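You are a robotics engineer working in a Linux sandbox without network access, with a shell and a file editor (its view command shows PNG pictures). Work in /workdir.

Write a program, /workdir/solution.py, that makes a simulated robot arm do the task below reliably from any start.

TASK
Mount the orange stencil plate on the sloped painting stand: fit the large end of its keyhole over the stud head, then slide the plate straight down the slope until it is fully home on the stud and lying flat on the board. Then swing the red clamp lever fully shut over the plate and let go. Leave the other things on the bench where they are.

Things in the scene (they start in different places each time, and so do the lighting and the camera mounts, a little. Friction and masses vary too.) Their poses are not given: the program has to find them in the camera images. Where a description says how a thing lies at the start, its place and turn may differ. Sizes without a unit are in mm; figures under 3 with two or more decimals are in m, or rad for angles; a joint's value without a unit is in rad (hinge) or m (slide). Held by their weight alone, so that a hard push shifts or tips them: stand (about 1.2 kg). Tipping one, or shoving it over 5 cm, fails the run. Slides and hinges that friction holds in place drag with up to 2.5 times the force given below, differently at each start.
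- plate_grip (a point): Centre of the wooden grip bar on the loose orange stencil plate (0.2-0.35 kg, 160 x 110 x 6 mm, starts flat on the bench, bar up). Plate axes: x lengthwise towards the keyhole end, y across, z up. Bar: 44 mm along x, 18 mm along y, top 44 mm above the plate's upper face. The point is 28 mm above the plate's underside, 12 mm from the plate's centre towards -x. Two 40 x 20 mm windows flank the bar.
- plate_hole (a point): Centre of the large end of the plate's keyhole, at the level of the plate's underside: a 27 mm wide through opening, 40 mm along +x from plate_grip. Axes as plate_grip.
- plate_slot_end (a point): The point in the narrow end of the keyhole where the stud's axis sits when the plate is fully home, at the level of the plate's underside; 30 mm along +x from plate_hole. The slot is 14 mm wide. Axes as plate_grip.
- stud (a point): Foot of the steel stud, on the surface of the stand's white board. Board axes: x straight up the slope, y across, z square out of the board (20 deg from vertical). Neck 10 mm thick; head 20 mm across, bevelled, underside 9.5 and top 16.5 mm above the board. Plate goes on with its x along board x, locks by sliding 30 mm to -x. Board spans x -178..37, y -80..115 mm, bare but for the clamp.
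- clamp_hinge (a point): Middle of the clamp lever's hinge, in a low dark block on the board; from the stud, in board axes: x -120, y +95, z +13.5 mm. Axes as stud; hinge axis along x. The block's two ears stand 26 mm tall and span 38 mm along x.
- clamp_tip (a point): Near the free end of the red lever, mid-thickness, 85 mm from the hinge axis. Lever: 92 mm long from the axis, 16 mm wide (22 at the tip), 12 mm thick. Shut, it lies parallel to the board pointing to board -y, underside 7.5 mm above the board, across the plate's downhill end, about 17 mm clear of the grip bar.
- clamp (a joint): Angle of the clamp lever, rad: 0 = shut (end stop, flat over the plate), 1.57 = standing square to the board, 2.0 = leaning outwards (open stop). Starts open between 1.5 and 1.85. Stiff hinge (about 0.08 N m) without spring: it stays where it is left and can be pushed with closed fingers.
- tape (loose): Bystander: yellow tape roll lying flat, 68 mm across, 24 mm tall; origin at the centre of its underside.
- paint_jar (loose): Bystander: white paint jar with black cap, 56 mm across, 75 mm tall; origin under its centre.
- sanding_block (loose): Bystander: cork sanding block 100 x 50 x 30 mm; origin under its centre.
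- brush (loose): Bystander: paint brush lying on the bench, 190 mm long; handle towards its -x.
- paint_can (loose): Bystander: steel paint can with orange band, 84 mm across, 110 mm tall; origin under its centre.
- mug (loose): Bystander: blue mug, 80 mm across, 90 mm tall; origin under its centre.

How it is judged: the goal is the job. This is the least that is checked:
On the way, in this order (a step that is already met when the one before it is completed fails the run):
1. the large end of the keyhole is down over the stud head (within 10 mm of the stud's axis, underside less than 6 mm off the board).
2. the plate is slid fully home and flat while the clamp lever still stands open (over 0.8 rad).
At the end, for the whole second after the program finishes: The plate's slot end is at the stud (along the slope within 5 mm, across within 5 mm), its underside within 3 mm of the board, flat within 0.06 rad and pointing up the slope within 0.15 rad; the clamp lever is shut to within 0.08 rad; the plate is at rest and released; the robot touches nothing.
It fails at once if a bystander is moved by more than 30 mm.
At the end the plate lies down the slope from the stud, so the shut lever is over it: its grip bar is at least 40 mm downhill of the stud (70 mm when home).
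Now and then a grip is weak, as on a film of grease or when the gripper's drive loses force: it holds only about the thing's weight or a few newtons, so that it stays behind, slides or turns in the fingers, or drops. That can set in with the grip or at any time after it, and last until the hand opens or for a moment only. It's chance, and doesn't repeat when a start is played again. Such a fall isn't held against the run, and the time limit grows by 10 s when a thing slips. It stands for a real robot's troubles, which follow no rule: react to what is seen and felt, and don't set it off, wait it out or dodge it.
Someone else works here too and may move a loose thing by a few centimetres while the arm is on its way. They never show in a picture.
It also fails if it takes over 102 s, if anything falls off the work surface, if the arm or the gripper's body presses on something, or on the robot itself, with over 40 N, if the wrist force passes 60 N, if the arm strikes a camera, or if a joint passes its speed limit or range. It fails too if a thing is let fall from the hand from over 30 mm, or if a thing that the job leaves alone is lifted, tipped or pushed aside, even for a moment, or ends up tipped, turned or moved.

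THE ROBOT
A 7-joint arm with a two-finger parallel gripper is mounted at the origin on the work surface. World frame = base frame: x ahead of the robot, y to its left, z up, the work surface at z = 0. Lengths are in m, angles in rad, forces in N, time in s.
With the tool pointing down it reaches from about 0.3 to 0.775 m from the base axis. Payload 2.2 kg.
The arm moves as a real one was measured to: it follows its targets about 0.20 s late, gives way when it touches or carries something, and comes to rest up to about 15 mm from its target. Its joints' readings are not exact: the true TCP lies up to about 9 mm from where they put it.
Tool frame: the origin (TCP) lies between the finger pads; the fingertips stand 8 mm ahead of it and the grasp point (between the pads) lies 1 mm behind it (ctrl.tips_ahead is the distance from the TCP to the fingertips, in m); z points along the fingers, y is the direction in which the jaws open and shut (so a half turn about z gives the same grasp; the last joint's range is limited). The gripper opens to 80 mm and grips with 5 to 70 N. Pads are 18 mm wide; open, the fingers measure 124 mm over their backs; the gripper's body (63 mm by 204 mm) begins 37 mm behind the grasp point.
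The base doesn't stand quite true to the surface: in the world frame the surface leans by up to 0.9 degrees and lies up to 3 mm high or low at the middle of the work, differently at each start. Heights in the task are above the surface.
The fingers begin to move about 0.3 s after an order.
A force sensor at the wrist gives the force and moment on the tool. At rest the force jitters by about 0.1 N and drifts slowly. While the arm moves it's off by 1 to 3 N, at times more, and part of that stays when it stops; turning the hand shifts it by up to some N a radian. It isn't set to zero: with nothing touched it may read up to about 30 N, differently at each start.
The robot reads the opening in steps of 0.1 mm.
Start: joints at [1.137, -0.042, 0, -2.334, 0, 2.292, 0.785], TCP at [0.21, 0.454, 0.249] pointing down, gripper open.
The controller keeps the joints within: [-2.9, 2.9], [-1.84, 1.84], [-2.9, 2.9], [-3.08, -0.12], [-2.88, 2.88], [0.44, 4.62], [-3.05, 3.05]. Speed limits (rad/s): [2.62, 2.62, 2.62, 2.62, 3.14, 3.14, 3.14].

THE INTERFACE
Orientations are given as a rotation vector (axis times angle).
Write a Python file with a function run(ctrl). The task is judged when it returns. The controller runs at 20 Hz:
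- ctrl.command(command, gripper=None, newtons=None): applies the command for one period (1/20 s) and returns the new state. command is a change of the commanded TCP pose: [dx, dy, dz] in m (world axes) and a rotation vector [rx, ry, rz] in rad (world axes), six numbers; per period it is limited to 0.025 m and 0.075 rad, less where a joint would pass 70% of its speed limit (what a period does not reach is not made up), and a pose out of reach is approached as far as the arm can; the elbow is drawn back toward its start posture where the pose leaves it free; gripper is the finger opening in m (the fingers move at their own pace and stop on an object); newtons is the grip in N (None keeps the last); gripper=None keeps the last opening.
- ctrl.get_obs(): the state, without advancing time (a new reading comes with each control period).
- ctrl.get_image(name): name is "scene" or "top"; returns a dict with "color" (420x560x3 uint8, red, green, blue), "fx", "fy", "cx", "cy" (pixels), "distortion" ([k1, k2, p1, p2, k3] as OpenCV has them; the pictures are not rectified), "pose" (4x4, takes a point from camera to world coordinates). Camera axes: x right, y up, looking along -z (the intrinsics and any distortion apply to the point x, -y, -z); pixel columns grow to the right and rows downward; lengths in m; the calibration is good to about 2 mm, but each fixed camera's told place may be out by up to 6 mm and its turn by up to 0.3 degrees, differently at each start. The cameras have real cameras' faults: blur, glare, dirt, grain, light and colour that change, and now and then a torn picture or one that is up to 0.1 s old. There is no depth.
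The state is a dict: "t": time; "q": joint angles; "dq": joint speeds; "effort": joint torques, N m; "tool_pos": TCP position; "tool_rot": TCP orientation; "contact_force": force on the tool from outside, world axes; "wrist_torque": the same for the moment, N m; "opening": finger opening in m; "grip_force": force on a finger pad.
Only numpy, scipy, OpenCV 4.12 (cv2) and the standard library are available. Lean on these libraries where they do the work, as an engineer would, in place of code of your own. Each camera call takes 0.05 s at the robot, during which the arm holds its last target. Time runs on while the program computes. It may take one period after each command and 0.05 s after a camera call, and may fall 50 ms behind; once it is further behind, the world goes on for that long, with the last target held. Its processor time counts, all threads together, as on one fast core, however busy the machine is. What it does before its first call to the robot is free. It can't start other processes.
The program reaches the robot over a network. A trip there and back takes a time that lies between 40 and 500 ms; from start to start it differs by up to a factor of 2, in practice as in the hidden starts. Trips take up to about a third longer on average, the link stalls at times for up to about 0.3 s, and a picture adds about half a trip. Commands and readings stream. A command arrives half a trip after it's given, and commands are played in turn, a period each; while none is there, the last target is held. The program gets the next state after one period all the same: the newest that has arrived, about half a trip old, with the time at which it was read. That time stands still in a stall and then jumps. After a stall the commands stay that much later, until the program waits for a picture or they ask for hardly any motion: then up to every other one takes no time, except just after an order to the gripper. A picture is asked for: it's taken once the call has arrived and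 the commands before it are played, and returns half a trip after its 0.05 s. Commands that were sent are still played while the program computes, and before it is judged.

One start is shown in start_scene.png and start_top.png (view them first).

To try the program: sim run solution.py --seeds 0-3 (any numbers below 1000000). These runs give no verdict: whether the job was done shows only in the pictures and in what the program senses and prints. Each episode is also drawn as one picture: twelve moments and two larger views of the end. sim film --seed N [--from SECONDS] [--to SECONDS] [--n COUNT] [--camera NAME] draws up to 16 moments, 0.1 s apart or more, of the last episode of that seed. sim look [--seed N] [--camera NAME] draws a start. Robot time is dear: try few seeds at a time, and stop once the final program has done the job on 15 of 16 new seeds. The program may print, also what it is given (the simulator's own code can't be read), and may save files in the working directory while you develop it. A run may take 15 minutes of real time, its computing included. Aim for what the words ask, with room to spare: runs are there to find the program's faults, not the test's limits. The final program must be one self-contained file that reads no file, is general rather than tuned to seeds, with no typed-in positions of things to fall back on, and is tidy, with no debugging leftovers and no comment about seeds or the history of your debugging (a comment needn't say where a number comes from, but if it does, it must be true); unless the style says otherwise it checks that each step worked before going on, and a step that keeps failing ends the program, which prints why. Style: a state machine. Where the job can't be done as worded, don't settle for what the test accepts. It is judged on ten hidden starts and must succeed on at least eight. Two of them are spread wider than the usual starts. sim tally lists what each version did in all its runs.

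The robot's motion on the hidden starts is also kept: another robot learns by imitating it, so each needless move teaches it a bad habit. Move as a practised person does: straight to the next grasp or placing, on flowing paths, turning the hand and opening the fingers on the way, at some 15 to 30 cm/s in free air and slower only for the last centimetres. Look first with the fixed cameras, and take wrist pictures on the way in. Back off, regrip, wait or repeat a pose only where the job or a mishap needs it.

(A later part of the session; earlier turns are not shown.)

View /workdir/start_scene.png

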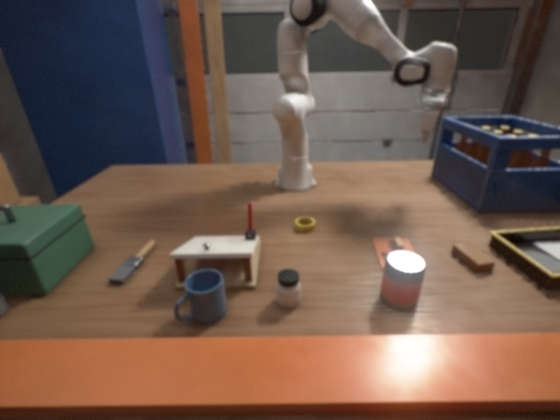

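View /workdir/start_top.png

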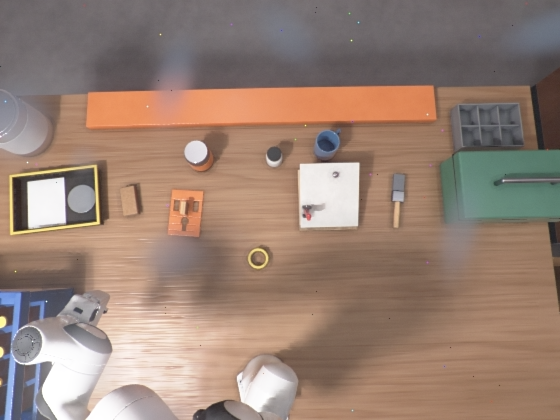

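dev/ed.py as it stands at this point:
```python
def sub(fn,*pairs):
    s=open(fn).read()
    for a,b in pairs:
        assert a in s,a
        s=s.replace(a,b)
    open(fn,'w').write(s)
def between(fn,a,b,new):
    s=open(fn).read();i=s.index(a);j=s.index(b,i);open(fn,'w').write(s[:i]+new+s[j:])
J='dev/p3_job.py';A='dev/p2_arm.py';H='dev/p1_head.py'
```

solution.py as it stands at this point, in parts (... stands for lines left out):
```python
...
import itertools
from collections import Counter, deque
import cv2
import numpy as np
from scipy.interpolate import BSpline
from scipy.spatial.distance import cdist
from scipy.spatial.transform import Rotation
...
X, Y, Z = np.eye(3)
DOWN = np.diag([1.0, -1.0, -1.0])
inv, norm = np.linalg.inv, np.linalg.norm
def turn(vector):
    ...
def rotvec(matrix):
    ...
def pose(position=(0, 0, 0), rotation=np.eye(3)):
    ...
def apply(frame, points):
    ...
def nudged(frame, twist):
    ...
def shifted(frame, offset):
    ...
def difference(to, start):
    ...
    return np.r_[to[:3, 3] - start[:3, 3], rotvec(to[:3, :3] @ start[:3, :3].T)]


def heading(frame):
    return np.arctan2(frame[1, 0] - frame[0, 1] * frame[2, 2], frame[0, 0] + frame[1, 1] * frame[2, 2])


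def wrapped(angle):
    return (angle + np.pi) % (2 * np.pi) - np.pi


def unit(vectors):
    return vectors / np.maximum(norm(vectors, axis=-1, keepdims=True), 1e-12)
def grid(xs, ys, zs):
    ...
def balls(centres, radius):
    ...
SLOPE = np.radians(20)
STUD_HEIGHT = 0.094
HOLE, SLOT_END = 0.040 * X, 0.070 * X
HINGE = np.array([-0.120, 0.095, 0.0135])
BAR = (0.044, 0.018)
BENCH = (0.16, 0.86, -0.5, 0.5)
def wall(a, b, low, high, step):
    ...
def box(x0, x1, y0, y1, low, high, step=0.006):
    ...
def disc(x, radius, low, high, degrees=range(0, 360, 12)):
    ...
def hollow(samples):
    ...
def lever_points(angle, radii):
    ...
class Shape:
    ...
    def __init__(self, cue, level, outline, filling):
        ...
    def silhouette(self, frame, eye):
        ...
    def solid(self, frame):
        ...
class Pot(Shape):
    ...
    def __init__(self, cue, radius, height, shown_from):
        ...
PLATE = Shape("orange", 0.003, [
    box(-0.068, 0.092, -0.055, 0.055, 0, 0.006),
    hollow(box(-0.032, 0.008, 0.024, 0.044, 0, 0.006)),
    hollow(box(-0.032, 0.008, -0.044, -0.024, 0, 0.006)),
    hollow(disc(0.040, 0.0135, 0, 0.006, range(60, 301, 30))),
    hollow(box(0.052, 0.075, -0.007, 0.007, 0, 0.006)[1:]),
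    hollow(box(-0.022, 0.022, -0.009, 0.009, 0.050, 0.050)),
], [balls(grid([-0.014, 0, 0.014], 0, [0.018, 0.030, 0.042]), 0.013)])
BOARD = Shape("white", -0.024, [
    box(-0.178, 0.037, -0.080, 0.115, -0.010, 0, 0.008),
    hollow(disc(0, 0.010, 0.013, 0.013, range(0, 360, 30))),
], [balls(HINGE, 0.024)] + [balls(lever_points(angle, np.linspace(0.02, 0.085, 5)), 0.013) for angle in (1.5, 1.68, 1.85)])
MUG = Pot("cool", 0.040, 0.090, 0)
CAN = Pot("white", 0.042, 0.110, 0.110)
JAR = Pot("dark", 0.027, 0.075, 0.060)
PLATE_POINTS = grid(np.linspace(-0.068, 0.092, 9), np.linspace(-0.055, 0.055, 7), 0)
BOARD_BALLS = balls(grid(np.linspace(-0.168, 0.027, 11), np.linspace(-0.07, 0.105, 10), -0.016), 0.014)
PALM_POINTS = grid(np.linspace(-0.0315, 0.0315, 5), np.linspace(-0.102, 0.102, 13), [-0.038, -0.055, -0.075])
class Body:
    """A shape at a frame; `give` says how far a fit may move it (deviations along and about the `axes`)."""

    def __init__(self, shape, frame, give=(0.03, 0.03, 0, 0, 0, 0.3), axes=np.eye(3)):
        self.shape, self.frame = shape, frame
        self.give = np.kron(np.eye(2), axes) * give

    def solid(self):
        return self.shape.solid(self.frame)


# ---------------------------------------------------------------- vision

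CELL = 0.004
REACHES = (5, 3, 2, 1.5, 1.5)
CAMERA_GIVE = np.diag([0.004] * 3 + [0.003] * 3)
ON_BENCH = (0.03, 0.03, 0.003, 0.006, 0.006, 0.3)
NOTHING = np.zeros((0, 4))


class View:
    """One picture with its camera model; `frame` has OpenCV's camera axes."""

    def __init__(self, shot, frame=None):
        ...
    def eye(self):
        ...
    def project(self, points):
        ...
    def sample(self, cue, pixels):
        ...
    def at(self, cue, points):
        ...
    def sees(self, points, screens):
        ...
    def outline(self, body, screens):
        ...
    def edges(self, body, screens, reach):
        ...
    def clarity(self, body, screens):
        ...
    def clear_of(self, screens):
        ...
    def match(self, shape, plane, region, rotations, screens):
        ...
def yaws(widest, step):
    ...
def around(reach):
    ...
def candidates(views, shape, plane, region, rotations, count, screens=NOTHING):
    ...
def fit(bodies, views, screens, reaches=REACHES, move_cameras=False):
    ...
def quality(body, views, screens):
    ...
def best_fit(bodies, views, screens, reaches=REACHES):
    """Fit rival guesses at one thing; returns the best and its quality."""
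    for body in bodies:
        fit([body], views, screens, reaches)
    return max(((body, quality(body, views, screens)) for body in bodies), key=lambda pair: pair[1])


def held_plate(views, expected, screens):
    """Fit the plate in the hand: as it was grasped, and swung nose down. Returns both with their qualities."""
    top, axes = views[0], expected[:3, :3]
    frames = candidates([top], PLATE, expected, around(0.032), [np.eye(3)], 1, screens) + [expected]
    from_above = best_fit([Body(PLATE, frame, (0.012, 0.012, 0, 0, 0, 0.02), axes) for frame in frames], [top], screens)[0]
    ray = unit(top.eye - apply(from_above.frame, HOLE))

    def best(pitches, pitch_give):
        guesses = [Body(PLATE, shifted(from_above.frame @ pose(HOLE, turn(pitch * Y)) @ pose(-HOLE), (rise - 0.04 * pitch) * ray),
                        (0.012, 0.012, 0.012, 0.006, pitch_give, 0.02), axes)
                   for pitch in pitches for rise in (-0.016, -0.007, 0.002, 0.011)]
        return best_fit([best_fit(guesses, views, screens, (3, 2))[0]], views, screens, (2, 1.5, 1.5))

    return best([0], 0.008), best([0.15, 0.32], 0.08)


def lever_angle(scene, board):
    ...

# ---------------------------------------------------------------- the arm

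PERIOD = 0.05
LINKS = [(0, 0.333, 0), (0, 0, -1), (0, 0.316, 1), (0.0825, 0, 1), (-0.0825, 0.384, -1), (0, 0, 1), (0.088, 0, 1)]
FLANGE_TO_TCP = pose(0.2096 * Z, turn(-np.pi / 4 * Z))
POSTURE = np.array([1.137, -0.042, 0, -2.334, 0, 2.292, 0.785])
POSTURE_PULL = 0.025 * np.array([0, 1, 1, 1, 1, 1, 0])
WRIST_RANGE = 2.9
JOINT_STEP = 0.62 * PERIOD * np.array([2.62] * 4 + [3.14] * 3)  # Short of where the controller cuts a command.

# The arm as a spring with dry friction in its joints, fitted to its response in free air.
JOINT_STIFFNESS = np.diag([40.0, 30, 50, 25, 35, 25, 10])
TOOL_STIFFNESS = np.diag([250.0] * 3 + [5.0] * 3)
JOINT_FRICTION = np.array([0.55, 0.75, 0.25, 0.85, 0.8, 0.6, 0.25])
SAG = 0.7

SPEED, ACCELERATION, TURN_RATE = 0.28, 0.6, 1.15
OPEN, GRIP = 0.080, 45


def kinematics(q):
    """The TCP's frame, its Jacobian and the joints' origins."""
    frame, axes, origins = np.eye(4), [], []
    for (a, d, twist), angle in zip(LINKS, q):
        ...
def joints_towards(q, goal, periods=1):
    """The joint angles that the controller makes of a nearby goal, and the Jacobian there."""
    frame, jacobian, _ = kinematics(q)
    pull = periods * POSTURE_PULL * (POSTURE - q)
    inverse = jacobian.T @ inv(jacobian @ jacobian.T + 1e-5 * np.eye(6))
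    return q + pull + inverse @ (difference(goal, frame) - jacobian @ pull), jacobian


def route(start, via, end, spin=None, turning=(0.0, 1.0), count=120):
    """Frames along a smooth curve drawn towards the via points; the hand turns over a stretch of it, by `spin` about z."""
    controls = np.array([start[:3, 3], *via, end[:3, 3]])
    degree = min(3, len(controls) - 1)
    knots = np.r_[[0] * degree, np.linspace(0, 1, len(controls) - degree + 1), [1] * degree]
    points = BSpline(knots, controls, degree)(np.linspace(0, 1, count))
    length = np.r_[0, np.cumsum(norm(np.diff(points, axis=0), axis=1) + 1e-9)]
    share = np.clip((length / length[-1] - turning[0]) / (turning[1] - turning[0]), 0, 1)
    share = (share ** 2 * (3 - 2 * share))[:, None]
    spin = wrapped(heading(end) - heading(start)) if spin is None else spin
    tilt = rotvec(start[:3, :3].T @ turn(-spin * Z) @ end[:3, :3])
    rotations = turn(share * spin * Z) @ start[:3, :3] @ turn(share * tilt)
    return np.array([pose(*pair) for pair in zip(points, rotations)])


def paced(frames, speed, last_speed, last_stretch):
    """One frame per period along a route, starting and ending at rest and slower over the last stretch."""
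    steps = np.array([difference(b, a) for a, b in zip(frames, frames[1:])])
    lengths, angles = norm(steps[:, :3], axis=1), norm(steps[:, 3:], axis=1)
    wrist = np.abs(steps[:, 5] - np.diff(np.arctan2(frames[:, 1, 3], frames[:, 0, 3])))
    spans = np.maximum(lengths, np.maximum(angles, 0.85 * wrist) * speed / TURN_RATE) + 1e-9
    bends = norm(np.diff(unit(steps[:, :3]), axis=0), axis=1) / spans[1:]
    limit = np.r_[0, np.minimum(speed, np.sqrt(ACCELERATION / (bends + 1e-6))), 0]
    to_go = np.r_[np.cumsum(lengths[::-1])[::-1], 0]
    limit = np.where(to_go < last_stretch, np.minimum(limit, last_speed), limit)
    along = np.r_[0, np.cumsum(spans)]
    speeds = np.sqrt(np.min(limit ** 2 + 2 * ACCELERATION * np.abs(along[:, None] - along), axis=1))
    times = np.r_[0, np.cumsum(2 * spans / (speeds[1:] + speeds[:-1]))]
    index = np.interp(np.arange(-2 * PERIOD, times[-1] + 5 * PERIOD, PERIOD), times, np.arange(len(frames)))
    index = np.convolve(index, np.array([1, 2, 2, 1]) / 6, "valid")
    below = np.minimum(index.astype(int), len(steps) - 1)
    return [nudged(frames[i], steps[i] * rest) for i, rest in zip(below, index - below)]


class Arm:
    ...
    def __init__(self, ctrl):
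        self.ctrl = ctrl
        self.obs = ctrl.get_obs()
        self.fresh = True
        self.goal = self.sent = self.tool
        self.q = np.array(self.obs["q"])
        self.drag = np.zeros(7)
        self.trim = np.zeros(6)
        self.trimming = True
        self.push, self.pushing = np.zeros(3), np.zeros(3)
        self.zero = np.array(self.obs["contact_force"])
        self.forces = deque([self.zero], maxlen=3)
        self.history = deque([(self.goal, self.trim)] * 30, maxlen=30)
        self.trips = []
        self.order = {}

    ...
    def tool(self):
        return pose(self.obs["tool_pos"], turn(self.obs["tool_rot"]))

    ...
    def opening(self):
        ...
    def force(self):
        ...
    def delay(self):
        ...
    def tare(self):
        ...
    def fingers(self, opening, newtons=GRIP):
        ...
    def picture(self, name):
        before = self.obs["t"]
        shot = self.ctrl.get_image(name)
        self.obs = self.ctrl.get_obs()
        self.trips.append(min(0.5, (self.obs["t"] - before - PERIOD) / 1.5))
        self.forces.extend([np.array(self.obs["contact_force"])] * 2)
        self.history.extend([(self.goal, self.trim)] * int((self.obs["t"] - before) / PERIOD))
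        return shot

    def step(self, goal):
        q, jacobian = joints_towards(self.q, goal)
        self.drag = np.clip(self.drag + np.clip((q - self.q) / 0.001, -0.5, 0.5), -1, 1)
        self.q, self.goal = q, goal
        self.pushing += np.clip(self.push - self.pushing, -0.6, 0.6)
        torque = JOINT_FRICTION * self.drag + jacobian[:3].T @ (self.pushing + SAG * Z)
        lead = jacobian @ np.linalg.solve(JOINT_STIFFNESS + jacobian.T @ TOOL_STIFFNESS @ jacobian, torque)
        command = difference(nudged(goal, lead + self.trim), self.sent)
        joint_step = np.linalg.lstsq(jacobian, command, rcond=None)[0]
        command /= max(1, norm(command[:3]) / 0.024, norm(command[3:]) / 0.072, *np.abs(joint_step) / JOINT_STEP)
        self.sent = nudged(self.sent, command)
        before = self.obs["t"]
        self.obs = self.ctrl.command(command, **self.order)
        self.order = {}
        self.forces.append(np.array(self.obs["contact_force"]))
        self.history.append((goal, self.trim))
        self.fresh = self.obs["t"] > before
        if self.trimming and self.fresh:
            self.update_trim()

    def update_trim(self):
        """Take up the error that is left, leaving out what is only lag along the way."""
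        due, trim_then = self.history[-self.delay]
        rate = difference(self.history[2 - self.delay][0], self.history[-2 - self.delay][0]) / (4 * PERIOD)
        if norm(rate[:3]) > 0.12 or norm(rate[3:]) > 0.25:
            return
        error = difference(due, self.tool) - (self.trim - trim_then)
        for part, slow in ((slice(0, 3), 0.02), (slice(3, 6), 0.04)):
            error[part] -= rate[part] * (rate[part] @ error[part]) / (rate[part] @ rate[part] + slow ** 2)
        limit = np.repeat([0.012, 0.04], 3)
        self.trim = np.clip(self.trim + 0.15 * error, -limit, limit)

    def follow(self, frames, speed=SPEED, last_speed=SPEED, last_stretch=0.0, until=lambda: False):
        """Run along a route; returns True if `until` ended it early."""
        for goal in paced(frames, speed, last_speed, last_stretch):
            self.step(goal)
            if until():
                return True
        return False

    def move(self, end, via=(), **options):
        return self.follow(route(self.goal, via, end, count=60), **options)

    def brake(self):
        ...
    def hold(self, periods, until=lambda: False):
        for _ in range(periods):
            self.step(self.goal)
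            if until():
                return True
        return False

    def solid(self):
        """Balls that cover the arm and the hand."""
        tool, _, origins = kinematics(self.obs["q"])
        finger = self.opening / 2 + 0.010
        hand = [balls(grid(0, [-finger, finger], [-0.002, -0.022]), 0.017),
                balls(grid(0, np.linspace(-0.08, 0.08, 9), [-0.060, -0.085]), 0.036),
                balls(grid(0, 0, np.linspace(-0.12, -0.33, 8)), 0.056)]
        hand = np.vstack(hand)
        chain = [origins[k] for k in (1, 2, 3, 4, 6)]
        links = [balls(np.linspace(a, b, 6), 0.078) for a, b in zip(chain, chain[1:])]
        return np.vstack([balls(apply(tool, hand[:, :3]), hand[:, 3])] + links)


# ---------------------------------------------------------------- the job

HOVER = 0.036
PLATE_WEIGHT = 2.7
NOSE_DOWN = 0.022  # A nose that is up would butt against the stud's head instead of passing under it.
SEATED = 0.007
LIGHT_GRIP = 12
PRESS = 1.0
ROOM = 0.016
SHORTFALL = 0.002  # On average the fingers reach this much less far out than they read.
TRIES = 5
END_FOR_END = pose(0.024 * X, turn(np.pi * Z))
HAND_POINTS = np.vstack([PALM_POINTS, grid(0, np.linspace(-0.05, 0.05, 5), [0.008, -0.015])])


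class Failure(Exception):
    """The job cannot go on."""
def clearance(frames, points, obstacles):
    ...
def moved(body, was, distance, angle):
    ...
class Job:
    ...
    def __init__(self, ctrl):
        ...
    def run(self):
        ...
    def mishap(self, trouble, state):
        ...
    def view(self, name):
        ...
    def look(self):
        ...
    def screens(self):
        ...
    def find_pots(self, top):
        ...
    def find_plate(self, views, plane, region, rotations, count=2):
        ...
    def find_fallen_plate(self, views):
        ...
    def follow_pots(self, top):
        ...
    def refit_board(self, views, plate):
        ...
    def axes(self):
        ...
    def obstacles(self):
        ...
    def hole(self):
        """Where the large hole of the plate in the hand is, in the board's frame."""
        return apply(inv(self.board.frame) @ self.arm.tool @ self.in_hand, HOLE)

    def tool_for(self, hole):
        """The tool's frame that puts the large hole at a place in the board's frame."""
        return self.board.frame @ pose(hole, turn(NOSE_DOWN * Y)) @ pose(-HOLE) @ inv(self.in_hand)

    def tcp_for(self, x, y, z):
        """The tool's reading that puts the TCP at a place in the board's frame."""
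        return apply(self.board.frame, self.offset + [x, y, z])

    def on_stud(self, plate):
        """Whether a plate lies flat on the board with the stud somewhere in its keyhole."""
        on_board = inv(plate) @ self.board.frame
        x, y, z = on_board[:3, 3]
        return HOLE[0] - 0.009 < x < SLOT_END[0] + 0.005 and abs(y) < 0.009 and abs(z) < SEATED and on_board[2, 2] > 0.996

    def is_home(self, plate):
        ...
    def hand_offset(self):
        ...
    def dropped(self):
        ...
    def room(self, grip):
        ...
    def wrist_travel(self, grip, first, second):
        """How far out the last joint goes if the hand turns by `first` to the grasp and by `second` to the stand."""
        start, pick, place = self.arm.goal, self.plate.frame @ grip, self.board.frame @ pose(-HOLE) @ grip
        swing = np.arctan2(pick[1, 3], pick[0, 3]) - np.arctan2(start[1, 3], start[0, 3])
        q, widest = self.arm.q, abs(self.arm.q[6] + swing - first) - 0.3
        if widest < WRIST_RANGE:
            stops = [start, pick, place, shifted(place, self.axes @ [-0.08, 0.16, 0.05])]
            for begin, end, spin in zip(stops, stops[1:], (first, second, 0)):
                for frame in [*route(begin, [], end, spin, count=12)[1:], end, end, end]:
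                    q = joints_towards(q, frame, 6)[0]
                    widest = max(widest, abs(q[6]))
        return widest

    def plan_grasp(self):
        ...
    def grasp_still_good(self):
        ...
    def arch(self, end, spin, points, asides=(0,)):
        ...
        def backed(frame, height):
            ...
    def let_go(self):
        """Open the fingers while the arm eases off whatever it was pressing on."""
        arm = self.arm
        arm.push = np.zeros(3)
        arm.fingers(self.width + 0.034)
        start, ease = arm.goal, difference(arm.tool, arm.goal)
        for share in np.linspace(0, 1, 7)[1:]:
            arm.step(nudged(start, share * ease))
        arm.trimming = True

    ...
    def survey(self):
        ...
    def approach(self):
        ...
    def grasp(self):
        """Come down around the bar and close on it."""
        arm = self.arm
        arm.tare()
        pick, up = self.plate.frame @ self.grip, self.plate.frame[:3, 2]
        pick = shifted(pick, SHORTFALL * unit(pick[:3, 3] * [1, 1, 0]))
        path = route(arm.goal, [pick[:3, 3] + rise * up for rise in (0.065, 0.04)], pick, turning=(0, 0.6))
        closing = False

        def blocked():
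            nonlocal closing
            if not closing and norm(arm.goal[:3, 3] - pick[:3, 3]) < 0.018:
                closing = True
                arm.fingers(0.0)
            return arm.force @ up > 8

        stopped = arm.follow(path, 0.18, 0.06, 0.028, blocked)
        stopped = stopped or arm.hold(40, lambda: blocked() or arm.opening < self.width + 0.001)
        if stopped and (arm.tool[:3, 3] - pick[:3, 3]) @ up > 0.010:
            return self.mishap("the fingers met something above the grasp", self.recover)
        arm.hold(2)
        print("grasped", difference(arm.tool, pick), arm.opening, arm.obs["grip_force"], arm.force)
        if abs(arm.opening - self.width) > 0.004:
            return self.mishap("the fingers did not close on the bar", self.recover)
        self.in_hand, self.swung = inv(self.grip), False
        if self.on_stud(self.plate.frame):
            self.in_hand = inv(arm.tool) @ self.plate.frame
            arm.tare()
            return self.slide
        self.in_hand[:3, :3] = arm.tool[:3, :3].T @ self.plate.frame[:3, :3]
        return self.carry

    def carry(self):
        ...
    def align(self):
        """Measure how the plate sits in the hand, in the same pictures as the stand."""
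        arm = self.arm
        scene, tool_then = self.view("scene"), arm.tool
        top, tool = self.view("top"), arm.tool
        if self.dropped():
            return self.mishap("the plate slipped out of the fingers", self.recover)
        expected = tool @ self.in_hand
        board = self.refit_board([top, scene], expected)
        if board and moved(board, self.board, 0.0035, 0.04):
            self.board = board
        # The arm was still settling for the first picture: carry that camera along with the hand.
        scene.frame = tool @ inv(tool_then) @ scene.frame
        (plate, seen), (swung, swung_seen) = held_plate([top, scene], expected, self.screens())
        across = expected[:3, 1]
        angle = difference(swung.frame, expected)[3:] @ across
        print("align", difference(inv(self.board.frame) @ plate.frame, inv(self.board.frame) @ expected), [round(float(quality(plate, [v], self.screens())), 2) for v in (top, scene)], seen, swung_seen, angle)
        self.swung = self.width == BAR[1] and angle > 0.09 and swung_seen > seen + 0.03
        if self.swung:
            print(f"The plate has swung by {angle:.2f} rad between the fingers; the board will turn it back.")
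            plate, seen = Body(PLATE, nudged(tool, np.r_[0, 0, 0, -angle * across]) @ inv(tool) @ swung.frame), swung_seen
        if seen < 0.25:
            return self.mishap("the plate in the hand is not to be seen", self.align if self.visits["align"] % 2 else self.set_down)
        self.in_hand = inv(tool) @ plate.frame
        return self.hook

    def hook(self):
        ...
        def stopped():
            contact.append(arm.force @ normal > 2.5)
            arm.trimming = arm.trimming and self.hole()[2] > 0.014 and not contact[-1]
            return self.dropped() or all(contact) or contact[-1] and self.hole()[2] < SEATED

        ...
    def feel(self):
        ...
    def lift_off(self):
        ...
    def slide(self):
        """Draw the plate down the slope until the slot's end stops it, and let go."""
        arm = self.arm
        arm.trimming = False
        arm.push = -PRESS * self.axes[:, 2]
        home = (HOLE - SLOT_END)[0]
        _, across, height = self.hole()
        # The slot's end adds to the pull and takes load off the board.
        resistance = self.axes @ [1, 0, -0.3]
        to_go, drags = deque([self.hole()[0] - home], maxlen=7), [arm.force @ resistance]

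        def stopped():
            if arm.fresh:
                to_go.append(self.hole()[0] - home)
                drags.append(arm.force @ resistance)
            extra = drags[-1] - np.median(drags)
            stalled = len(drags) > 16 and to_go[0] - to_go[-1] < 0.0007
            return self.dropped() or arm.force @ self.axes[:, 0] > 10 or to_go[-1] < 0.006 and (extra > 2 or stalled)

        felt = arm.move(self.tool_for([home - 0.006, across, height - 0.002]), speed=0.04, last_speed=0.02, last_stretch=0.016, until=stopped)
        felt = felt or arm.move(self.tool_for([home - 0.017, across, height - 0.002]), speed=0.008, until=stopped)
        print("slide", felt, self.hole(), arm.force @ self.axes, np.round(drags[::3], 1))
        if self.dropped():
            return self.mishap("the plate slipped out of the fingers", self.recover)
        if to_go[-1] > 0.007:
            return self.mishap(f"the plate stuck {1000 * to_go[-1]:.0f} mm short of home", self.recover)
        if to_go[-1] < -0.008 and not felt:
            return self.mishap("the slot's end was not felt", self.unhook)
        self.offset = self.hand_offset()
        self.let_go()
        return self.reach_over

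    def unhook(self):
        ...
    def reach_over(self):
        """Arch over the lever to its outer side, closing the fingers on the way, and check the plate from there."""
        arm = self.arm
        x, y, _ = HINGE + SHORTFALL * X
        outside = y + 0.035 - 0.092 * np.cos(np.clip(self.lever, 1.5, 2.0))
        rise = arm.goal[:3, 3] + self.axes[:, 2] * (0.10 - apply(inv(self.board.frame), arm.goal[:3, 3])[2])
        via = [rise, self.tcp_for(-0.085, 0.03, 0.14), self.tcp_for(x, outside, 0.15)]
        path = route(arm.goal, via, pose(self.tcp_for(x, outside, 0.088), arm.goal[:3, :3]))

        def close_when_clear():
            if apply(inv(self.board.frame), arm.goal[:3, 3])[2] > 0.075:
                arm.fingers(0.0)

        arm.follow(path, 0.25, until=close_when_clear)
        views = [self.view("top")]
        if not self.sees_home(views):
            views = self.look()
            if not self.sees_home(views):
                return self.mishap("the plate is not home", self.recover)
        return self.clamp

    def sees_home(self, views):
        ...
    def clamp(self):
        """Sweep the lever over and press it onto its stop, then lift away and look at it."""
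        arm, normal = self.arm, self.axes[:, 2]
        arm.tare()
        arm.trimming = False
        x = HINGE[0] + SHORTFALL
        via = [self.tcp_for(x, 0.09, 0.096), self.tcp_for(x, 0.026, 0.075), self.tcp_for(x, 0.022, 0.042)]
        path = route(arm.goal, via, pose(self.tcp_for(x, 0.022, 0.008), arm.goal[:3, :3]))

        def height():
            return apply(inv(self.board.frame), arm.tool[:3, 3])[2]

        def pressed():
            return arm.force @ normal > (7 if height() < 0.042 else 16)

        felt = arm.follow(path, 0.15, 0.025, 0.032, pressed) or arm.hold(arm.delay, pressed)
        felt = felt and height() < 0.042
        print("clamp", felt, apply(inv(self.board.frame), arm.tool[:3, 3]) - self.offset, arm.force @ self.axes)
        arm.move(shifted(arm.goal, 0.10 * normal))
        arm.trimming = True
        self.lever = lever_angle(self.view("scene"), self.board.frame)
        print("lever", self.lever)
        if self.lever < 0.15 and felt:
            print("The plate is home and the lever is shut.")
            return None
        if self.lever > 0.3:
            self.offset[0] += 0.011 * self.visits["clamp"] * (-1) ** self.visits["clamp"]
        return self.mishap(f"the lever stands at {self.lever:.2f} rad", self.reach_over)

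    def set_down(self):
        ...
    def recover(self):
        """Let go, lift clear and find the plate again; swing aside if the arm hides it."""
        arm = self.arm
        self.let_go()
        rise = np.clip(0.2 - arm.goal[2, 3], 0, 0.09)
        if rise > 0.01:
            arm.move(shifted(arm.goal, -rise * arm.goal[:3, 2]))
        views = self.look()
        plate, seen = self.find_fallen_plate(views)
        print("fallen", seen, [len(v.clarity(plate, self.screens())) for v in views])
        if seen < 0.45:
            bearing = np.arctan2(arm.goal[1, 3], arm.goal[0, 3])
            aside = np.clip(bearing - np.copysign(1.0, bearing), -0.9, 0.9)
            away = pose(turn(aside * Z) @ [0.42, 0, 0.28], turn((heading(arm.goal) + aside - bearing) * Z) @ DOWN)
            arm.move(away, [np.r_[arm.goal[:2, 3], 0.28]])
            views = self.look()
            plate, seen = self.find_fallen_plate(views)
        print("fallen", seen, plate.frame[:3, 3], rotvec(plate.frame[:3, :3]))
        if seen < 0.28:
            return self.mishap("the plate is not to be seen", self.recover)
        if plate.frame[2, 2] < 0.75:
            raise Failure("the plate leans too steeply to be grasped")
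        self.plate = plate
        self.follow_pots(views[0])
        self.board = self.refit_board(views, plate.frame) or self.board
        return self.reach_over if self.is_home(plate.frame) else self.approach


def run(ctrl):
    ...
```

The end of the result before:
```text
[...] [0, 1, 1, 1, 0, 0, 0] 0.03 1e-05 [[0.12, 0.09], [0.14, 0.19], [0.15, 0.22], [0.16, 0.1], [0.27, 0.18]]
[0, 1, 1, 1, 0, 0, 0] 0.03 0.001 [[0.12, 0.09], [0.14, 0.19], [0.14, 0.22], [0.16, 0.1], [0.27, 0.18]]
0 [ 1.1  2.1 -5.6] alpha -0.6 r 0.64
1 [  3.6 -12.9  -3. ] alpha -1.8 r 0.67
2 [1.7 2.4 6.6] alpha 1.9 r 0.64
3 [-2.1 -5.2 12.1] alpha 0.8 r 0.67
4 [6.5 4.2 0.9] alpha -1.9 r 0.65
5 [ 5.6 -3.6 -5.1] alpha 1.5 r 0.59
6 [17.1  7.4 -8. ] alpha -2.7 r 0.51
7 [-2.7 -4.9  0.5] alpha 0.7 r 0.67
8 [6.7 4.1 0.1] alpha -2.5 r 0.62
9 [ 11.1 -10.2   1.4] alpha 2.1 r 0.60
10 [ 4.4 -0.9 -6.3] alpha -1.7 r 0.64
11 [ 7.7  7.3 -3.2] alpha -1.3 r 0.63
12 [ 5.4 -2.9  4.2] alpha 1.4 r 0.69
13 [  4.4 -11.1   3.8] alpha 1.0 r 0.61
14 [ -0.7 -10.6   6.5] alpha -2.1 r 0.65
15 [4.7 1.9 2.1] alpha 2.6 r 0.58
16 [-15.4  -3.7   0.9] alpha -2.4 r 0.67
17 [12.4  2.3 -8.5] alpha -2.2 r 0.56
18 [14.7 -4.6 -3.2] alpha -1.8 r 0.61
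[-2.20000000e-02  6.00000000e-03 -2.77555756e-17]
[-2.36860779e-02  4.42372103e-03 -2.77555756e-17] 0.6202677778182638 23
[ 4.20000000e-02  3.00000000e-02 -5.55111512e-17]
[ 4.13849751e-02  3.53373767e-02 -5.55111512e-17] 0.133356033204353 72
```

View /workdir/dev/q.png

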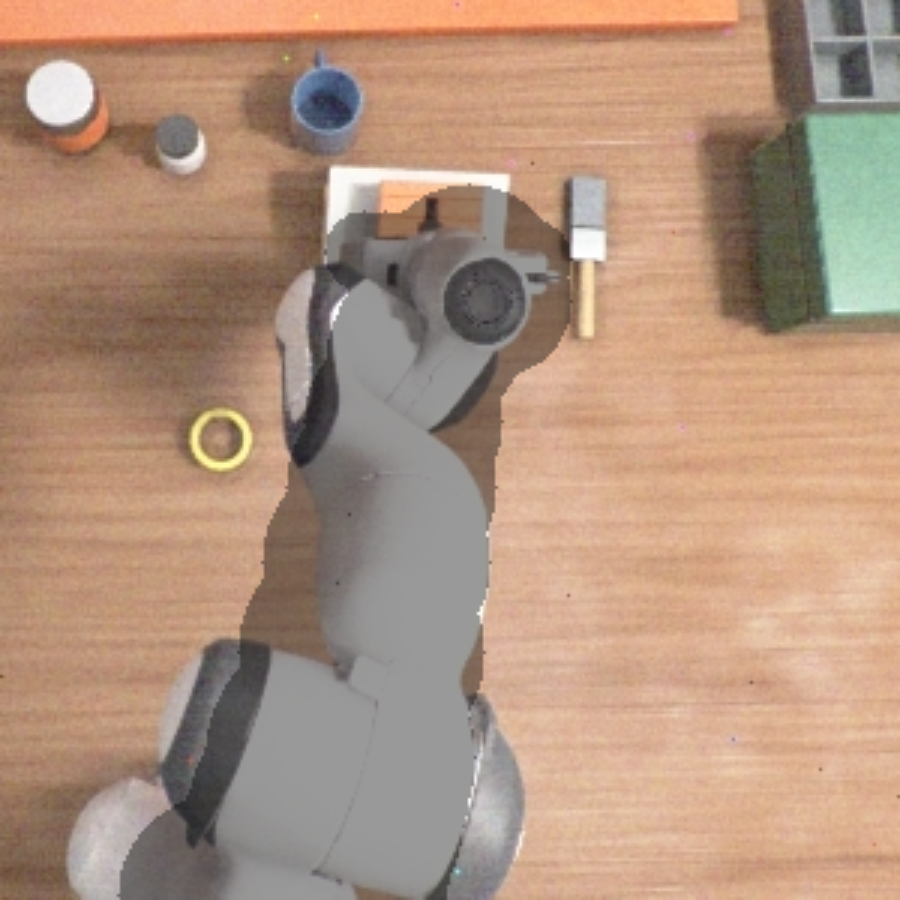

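```bash
cd /workdir; python - <<'E'
import sys;sys.path.insert(0,'dev')
from ed import *
sub(H,("def held_plate(views, expected, screens):","def held_plate(views, expected, arm, screens):"),("around(0.032), [np.eye(3)], 1, screens)","around(0.036), [np.eye(3)], 1, arm)"),
("def wrapped(",'''def bearing(frame):
    return np.arctan2(frame[..., 1, 3], frame[..., 0, 3])


def wrapped('''))
sub(A,("POSTURE_PULL = 0.025","POSTURE_PULL = 0.028"),("SAG = 0.7\n","SAG = 0.7\nSHORTFALL = 0.006  # On average the TCP stands this much nearer to the base than it reads.\n"),
("np.diff(np.arctan2(frames[:, 1, 3], frames[:, 0, 3]))","np.diff(bearing(frames))"),
("def route(",'''def outwards(frame, distance):
    return shifted(frame, distance * unit(frame[:3, 3] * [1, 1, 0]))


def route('''),
("        self.goal = self.sent = self.tool\n","        self.goal = self.tool\n        self.sent = outwards(self.goal, SHORTFALL)\n"),
('        return pose(self.obs["tool_pos"], turn(self.obs["tool_rot"]))','        return outwards(pose(self.obs["tool_pos"], turn(self.obs["tool_rot"])), -SHORTFALL)'),
("deque([(self.goal, self.trim)] * 30","deque([(self.goal, self.trim, self.q)] * 30"),("[(self.goal, self.trim)] * int","[(self.goal, self.trim, self.q)] * int"),
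("        self.trimming = True\n","        self.trimming = EVERY_WAY\n"),("OPEN, GRIP =","EVERY_WAY, NO_WAY = np.eye(6), np.zeros((6, 6))\nOPEN, GRIP ="))
between(A,"    def step(self","    def follow(",'''    def step(self, goal):
        """One period: command the goal, with a lead against friction, load and the error that has been left."""
        self.goal, reading = goal, outwards(goal, SHORTFALL)
        q, jacobian = joints_towards(self.q, reading)
        self.drag = np.clip(self.drag + np.clip((q - self.q) / 0.001, -0.5, 0.5), -1, 1)
        self.q = q
        self.pushing += np.clip(self.push - self.pushing, -0.6, 0.6)
        torque = JOINT_FRICTION * self.drag + jacobian[:3].T @ (self.pushing + SAG * Z)
        lead = jacobian @ np.linalg.solve(JOINT_STIFFNESS + jacobian.T @ TOOL_STIFFNESS @ jacobian, torque)
        command = difference(nudged(reading, lead + self.trim), self.sent)
        inverse = np.linalg.pinv(jacobian)
        command /= max(1, norm(command[:3]) / 0.024, norm(command[3:]) / 0.072, *np.abs(inverse @ command) / JOINT_STEP)
        self.sent = nudged(self.sent, command)
        before = self.obs["t"]
        self.obs = self.ctrl.command(command, **self.order)
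        self.order = {}
        self.forces.append(np.array(self.obs["contact_force"]))
        self.history.append((goal, self.trim, q))
        self.fresh = self.obs["t"] > before
        if self.fresh:
            elbow = (np.eye(7) - inverse @ jacobian) @ (self.obs["q"] - self.history[-self.delay][2])
            self.q = self.q + 0.04 * elbow
            self.update_trim(jacobian)

    def update_trim(self, jacobian):
        """Take up the error that is left, but not lag along the way, nor what the joints can hardly reach."""
        due, trim_then, _ = self.history[-self.delay]
        rate = difference(self.history[2 - self.delay][0], self.history[-2 - self.delay][0]) / (4 * PERIOD)
        if norm(rate[:3]) > 0.12 or norm(rate[3:]) > 0.25:
            return
        error = difference(due, self.tool) - (self.trim - trim_then)
        for part, slow in ((slice(0, 3), 0.02), (slice(3, 6), 0.04)):
            error[part] -= rate[part] * (rate[part] @ error[part]) / (rate[part] @ rate[part] + slow ** 2)
        reach = jacobian @ jacobian.T
        error = reach @ np.linalg.solve(reach + np.diag([1e-3] * 3 + [2e-2] * 3), error)
        limit = np.repeat([0.025, 0.08], 3)
        self.trim = np.clip(self.trim + 0.15 * self.trimming @ error, -limit, limit)

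''')
between(A,"    def solid(self)","@@@@" if 0 else "        return np.vstack([balls(apply(tool",'''    def solid(self):
        """Balls that cover the arm and the hand."""
        tool, jacobian, (_, shoulder, upper, elbow, wrist, _, neck) = kinematics(self.obs["q"])
        finger = self.opening / 2 + 0.010
        hand = np.vstack([balls(grid(0, [-finger, finger], [-0.002, -0.022]), 0.017),
                          balls(grid(0, np.linspace(-0.08, 0.08, 9), [-0.060, -0.085]), 0.036),
                          balls(grid(0, 0, np.linspace(-0.12, -0.26, 6)), 0.050)])
        cheek = wrist - 0.07 * jacobian[3:, 5]
        links = [balls(np.linspace(a, b, 6), radius) for a, b, radius in (
            (shoulder, upper, 0.085), (upper, elbow, 0.095), (elbow, cheek, 0.07), (cheek, wrist, 0.06), (wrist, neck, 0.052))]
''')
sub(J,("SHORTFALL = 0.002  # On average the fingers reach this much less far out than they read.\n",""),
("        pick = shifted(pick, SHORTFALL * unit(pick[:3, 3] * [1, 1, 0]))\n",""),("HINGE[0] + SHORTFALL","HINGE[0]"),("HINGE + SHORTFALL * X","HINGE"),
("held_plate([top, scene], expected, self","held_plate([top, scene], expected, arm.solid(), self"),
("            arm.trimming = arm.trimming and self.hole()[2] > 0.014 and not contact[-1]\n","            if contact[-1] or self.hole()[2] < 0.014:\n                arm.trimming = NO_WAY\n"),
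("trimming = True","trimming = EVERY_WAY"),("trimming = False","trimming = NO_WAY"),
("        swing = np.arctan2(pick[1, 3], pick[0, 3]) - np.arctan2(start[1, 3], start[0, 3])\n",""),("self.arm.q[6] + swing - first","self.arm.q[6] + bearing(pick) - bearing(start) - first"),
("""            stops = [start, pick, place, shifted(place, self.axes @ [-0.08, 0.16, 0.05])]
            for begin, end, spin in zip(stops, stops[1:], (first, second, 0)):
                for frame in [*route(begin, [], end, spin, count=12)[1:], end, end, end]:
                    q = joints_towards(q, frame, 6)[0]
""","""            stops = [start, pick, place, self.over_lever(place, HINGE + [0, 0.06, 0.07])]
            for begin, end, spin in zip(stops, stops[1:], (first, second, 0)):
                via = [stop[:3, 3] - 0.12 * stop[:3, 2] for stop in (begin, end)]
                for frame in [*route(begin, via, end, spin, (0.15, 0.93), count=20)[1:], *[end] * 5]:
                    q = joints_towards(q, frame, 4)[0]
"""),
("""            bearing = np.arctan2(arm.goal[1, 3], arm.goal[0, 3])
            aside = np.clip(bearing - np.copysign(1.0, bearing), -0.9, 0.9)
""","""            now = bearing(arm.goal)
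            aside = np.clip(now - np.copysign(1.0, now), -0.9, 0.9)
"""),("+ aside - bearing)","+ aside - now)"),
("ROOM = 0.016\n","ROOM = 0.016\nLEVER_LEAN = 0.21\n"),
("        if seen < 0.25:\n","        if seen < 0.3 or quality(plate, [top], self.screens()) < 0.25 and not self.swung:\n"),
)
between(J,"    def tcp_for","    def on_stud",'''    def over_lever(self, hand, place):
        """The tool's frame with the TCP at a place in the board's frame and the heading of `hand`.

        It leans within the arm's own plane: down here the arm is close to a singular posture,
        and leaning out of that plane would swing the shoulder widely.
        """
        frame = pose(apply(self.board.frame, self.offset + place))
        frame[:3, :3] = turn(-LEVER_LEAN * turn(bearing(frame) * Z) @ Y) @ turn(heading(hand) * Z) @ DOWN
        return frame

    def lever_route(self, places, turning):
        frames = [self.over_lever(self.arm.goal, place) for place in places]
        return route(self.arm.goal, [frame[:3, 3] for frame in frames[:-1]], frames[-1], turning=turning)

''')
between(J,"        rise = arm.goal[:3, 3] + self.axes","        def close_when_clear",'''        here = apply(inv(self.board.frame), arm.goal[:3, 3]) - self.offset
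        places = [[*here[:2], max(here[2], 0.10)], [-0.085, 0.03, 0.14], [x, outside, 0.15], [x, outside, 0.088]]
        path = self.lever_route(places, (0.05, 0.5))

''')
between(J,"        arm.trimming = NO_WAY\n        x = HINGE[0]","        def height()",'''        # The lever resists across the slope and out of the board, so only errors along the slope are taken up.
        uphill = np.r_[self.axes[:, 0], 0, 0, 0]
        arm.trimming = np.outer(uphill, uphill)
        x = HINGE[0]
        path = self.lever_route([[x, 0.09, 0.096], [x, 0.024, 0.075], [x, 0.020, 0.042], [x, 0.020, 0.008]], (0, 0.65))

''')
sub(J,("self.offset[0] += 0.011 * self.visits[\"clamp\"] * (-1) ** self.visits[\"clamp\"]","self.offset[0] -= 0.011 * self.visits[\"clamp\"] * (-1) ** self.visits[\"clamp\"]"))
between(J,"        # The slot's end adds","        felt = felt or",'''        # The slot's end adds to the pull and takes load off the board.
        resistance = self.axes @ [1, 0, -0.25]
        to_go, sliding = deque([self.hole()[0] - home], maxlen=7), []

        def stopped():
            if arm.fresh:
                to_go.append(self.hole()[0] - home)
            if to_go[-1] > 0.006:
                if to_go[-1] < 0.022:
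                    sliding.append(arm.force @ resistance)
                return self.dropped() or arm.force @ self.axes[:, 0] > 10
            extra = arm.force @ resistance - np.median(sliding or [0])
            return self.dropped() or extra > 1.8 or extra > 0.8 and to_go[0] - to_go[-1] < 0.0007

        def at(along):
            return self.tool_for([along, across, height - 0.002])

        via = [at(max(home, self.hole()[0] - 0.005))[:3, 3]]
        felt = arm.move(at(home - 0.007), via, speed=0.04, last_speed=0.02, last_stretch=0.016, until=stopped)
''')
sub(J,("arm.move(self.tool_for([home - 0.017, across, height - 0.002]), speed=0.008","arm.move(at(home - 0.017), speed=0.008"),("np.round(drags[::3], 1)","np.round(sliding[::2], 1)"))
E
cat dev/p1_head.py dev/p2_arm.py dev/p3_job.py > solution.py
cat > dev/mock.py <<'E'
import sys,io,contextlib;sys.path[:0]=['dev','.']
from solution import *
import solution
from multiprocessing import Pool
LIM=np.array([2.62]*4+[3.14]*3)
class C:
    def __init__(s): s.q=POSTURE.copy();s.T=kinematics(s.q)[0];s.Q=deque([s.q]*10,maxlen=10);s.t=0;s.log=[];s.ph=0;s.cut=0
    def get_obs(s):
        q=s.Q[0];T=kinematics(q)[0];return dict(t=s.t,q=q,tool_pos=T[:3,3],tool_rot=rotvec(T[:3,:3]),contact_force=np.zeros(3),opening=.018)
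    def command(s,c,**k):
        g=nudged(s.T,c);q=joints_towards(s.q,g)[0];q=joints_towards(q,g,0)[0];d=q-s.q;k=max(1,*np.abs(d)/(LIM*.035));s.cut+=k>1
        s.q=s.q+d/k;s.T=kinematics(s.q)[0] if k>1 else g;s.Q.append(s.q);s.t+=.05;s.log.append((s.ph,s.q,np.abs(d/k/.05/LIM).max()));return s.get_obs()
solution.JOINT_FRICTION=np.zeros(7);solution.SAG=0
def one(seed):
    r=np.random.default_rng(seed);c=C();j=Job(c);a=j.arm;a.trips=[.2];sd=r.choice([-1,1])
    j.board=Body(BOARD,pose([r.uniform(.45,.69),sd*r.uniform(.12,.35),.094],turn(r.uniform(-.35,.35)*Z)@turn(-SLOPE*Y)))
    j.plate=Body(PLATE,pose([r.uniform(.36,.66),-sd*r.uniform(.11,.36),0],turn(r.uniform(-np.pi,np.pi)*Z)));j.lever=1.7
    with contextlib.redirect_stdout(io.StringIO()):
        try: spin=j.plan_grasp()
        except Failure: return seed,None
        pred=j.wrist_travel(j.grip,spin,j.carry_spin)
        a.follow(j.arch(j.plate.frame@pose(.08*Z)@j.grip,spin,HAND_POINTS));a.move(j.plate.frame@j.grip,speed=.1);a.hold(15);j.in_hand=inv(j.grip);c.ph=1
        p=j.arch(j.tool_for(HOVER*Z),j.carry_spin,apply(j.in_hand,PLATE_POINTS),(0,.03,.06));a.follow(p,SPEED,.06,.012);a.hold(2);c.ph=2
        e=norm(difference(c.T,outwards(a.goal,SHORTFALL))[:3])
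        a.move(j.tool_for(0*Z),speed=.025);a.move(j.tool_for(-.03*X),speed=.015);a.hold(6);c.ph=3
        x=HINGE[0];here=apply(inv(j.board.frame),a.goal[:3,3])
        a.follow(j.lever_route([[*here[:2],.1],[-.085,.03,.14],[x,.145,.15],[x,.145,.088]],(.05,.5)),.25);c.ph=4
        a.follow(j.lever_route([[x,.09,.096],[x,.024,.075],[x,.02,.042],[x,.02,.02]],(0,.65)),.15,.025,.02);a.move(shifted(a.goal,.1*j.axes[:,2]))
    ph=np.array([l[0] for l in c.log]);Q=np.array([l[1] for l in c.log]);v=np.array([l[2] for l in c.log])
    return seed,dict(b=j.board.frame[:2,3].round(2),psi=round(heading(j.board.frame),2),ends=j.width>.03,spin=round(spin,1),cs=round(j.carry_spin,1),pred=round(pred,2),q7=np.abs(Q[:,6]).max().round(2),q3=np.abs(Q[:,2]).max().round(2),v=[float(v[ph==k].max().round(2)) for k in range(5)],cut=int(c.cut),e=round(e*1e3,1),h=p[:,2,3].max().round(2),t=round(c.t,1))
if __name__=='__main__':
    R=Pool(4).map(one,range(160));print('none',[s for s,r in R if r is None]);R=[r for s,r in R if r]
    for r in R:
        if r['cut'] or r['q7']>2.95 or r['q3']>1 or r['ends'] or abs(r['cs'])>3.7 or r['e']>2: print(' '.join('%s=%s'%kv for kv in r.items()))
    for k in ('h','t','q3','q7'):print(k,np.percentile([r[k] for r in R],[10,50,90,100]))
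    print(np.percentile([r['v'] for r in R],[50,90,100],axis=0))
E
time OMP_NUM_THREADS=1 python dev/mock.py
```

```text
none []
b=[0.5  0.14] psi=0.11 ends=False spin=1.1 cs=-2.1 pred=2.42 q7=2.3 q3=0.82 v=[0.46, 0.65, 0.09, 0.7, 0.38] cut=2 e=0.0 h=0.19 t=19.0
b=[0.45 0.17] psi=-0.09 ends=False spin=-1.2 cs=3.1 pred=1.46 q7=1.64 q3=0.55 v=[0.25, 0.37, 0.06, 0.7, 0.38] cut=5 e=0.0 h=0.2 t=18.7
b=[0.46 0.12] psi=0.24 ends=False spin=0.4 cs=-1.3 pred=1.72 q7=1.29 q3=1.27 v=[0.34, 0.56, 0.21, 0.7, 0.7] cut=36 e=0.0 h=0.19 t=17.4
b=[0.47 0.18] psi=0.09 ends=False spin=-0.3 cs=-0.7 pred=2.08 q7=2.1 q3=0.44 v=[0.28, 0.64, 0.08, 0.7, 0.38] cut=4 e=0.0 h=0.19 t=17.5
b=[ 0.65 -0.27] psi=0.09 ends=False spin=2.8 cs=-3.9 pred=2.85 q7=2.8 q3=0.31 v=[0.44, 0.27, 0.05, 0.27, 0.23] cut=0 e=0.0 h=0.2 t=20.0
b=[0.45 0.17] psi=-0.27 ends=False spin=-0.7 cs=-0.7 pred=2.47 q7=2.49 q3=0.49 v=[0.26, 0.64, 0.06, 0.7, 0.34] cut=1 e=0.0 h=0.19 t=17.6
b=[0.45 0.13] psi=0.07 ends=True spin=1.3 cs=-0.8 pred=2.26 q7=2.18 q3=0.68 v=[0.48, 0.58, 0.26, 0.7, 0.7] cut=15 e=0.0 h=0.19 t=17.3
b=[0.46 0.15] psi=-0.03 ends=False spin=0.9 cs=1.1 pred=1.67 q7=1.84 q3=0.49 v=[0.4, 0.38, 0.09, 0.7, 0.7] cut=7 e=0.0 h=0.19 t=17.6
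b=[ 0.46 -0.17] psi=-0.22 ends=False spin=1.5 cs=-2.9 pred=1.32 q7=1.28 q3=0.54 v=[0.46, 0.28, 0.11, 0.47, 0.7] cut=6 e=0.0 h=0.25 t=18.0
b=[0.47 0.19] psi=-0.07 ends=False spin=-1.1 cs=3.0 pred=1.48 q7=1.71 q3=0.48 v=[0.28, 0.31, 0.06, 0.7, 0.35] cut=4 e=0.0 h=0.19 t=19.1
b=[0.47 0.15] psi=-0.09 ends=False spin=1.7 cs=-2.9 pred=2.63 q7=2.58 q3=0.65 v=[0.53, 0.64, 0.1, 0.7, 0.44] cut=5 e=0.1 h=0.19 t=19.3
b=[ 0.48 -0.27] psi=0.32 ends=True spin=-1.3 cs=2.0 pred=2.54 q7=2.47 q3=0.41 v=[0.27, 0.65, 0.06, 0.51, 0.29] cut=0 e=0.0 h=0.2 t=17.7
b=[ 0.46 -0.19] psi=-0.29 ends=False spin=1.6 cs=-3.1 pred=1.93 q7=1.88 q3=0.78 v=[0.49, 0.32, 0.08, 0.7, 0.7] cut=9 e=0.0 h=0.25 t=18.3
b=[0.51 0.13] psi=0.03 ends=False spin=1.5 cs=-2.6 pred=2.7 q7=2.59 q3=0.8 v=[0.5, 0.65, 0.07, 0.7, 0.36] cut=1 e=0.2 h=0.19 t=19.1
b=[ 0.65 -0.2 ] psi=0.1 ends=True spin=-1.4 cs=1.9 pred=1.57 q7=1.64 q3=0.3 v=[0.26, 0.63, 0.03, 0.24, 0.25] cut=0 e=0.0 h=0.25 t=17.4
b=[0.45 0.14] psi=-0.3 ends=False spin=-1.6 cs=3.3 pred=1.31 q7=1.52 q3=0.53 v=[0.27, 0.27, 0.06, 0.7, 0.36] cut=3 e=0.0 h=0.19 t=19.4
h [0.19 0.19 0.25 0.3 ]
t [16.9  17.9  19.11 20.  ]
q3 [0.298 0.51  0.751 1.27 ]
q7 [0.94  1.79  2.514 2.93 ]
[[0.33  0.33  0.04  0.32  0.27 ]
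 [0.471 0.64  0.06  0.64  0.36 ]
 [0.54  0.66  0.26  0.7   0.7  ]]

real	0m20.675s
user	1m19.130s
sys	0m0.571s
```

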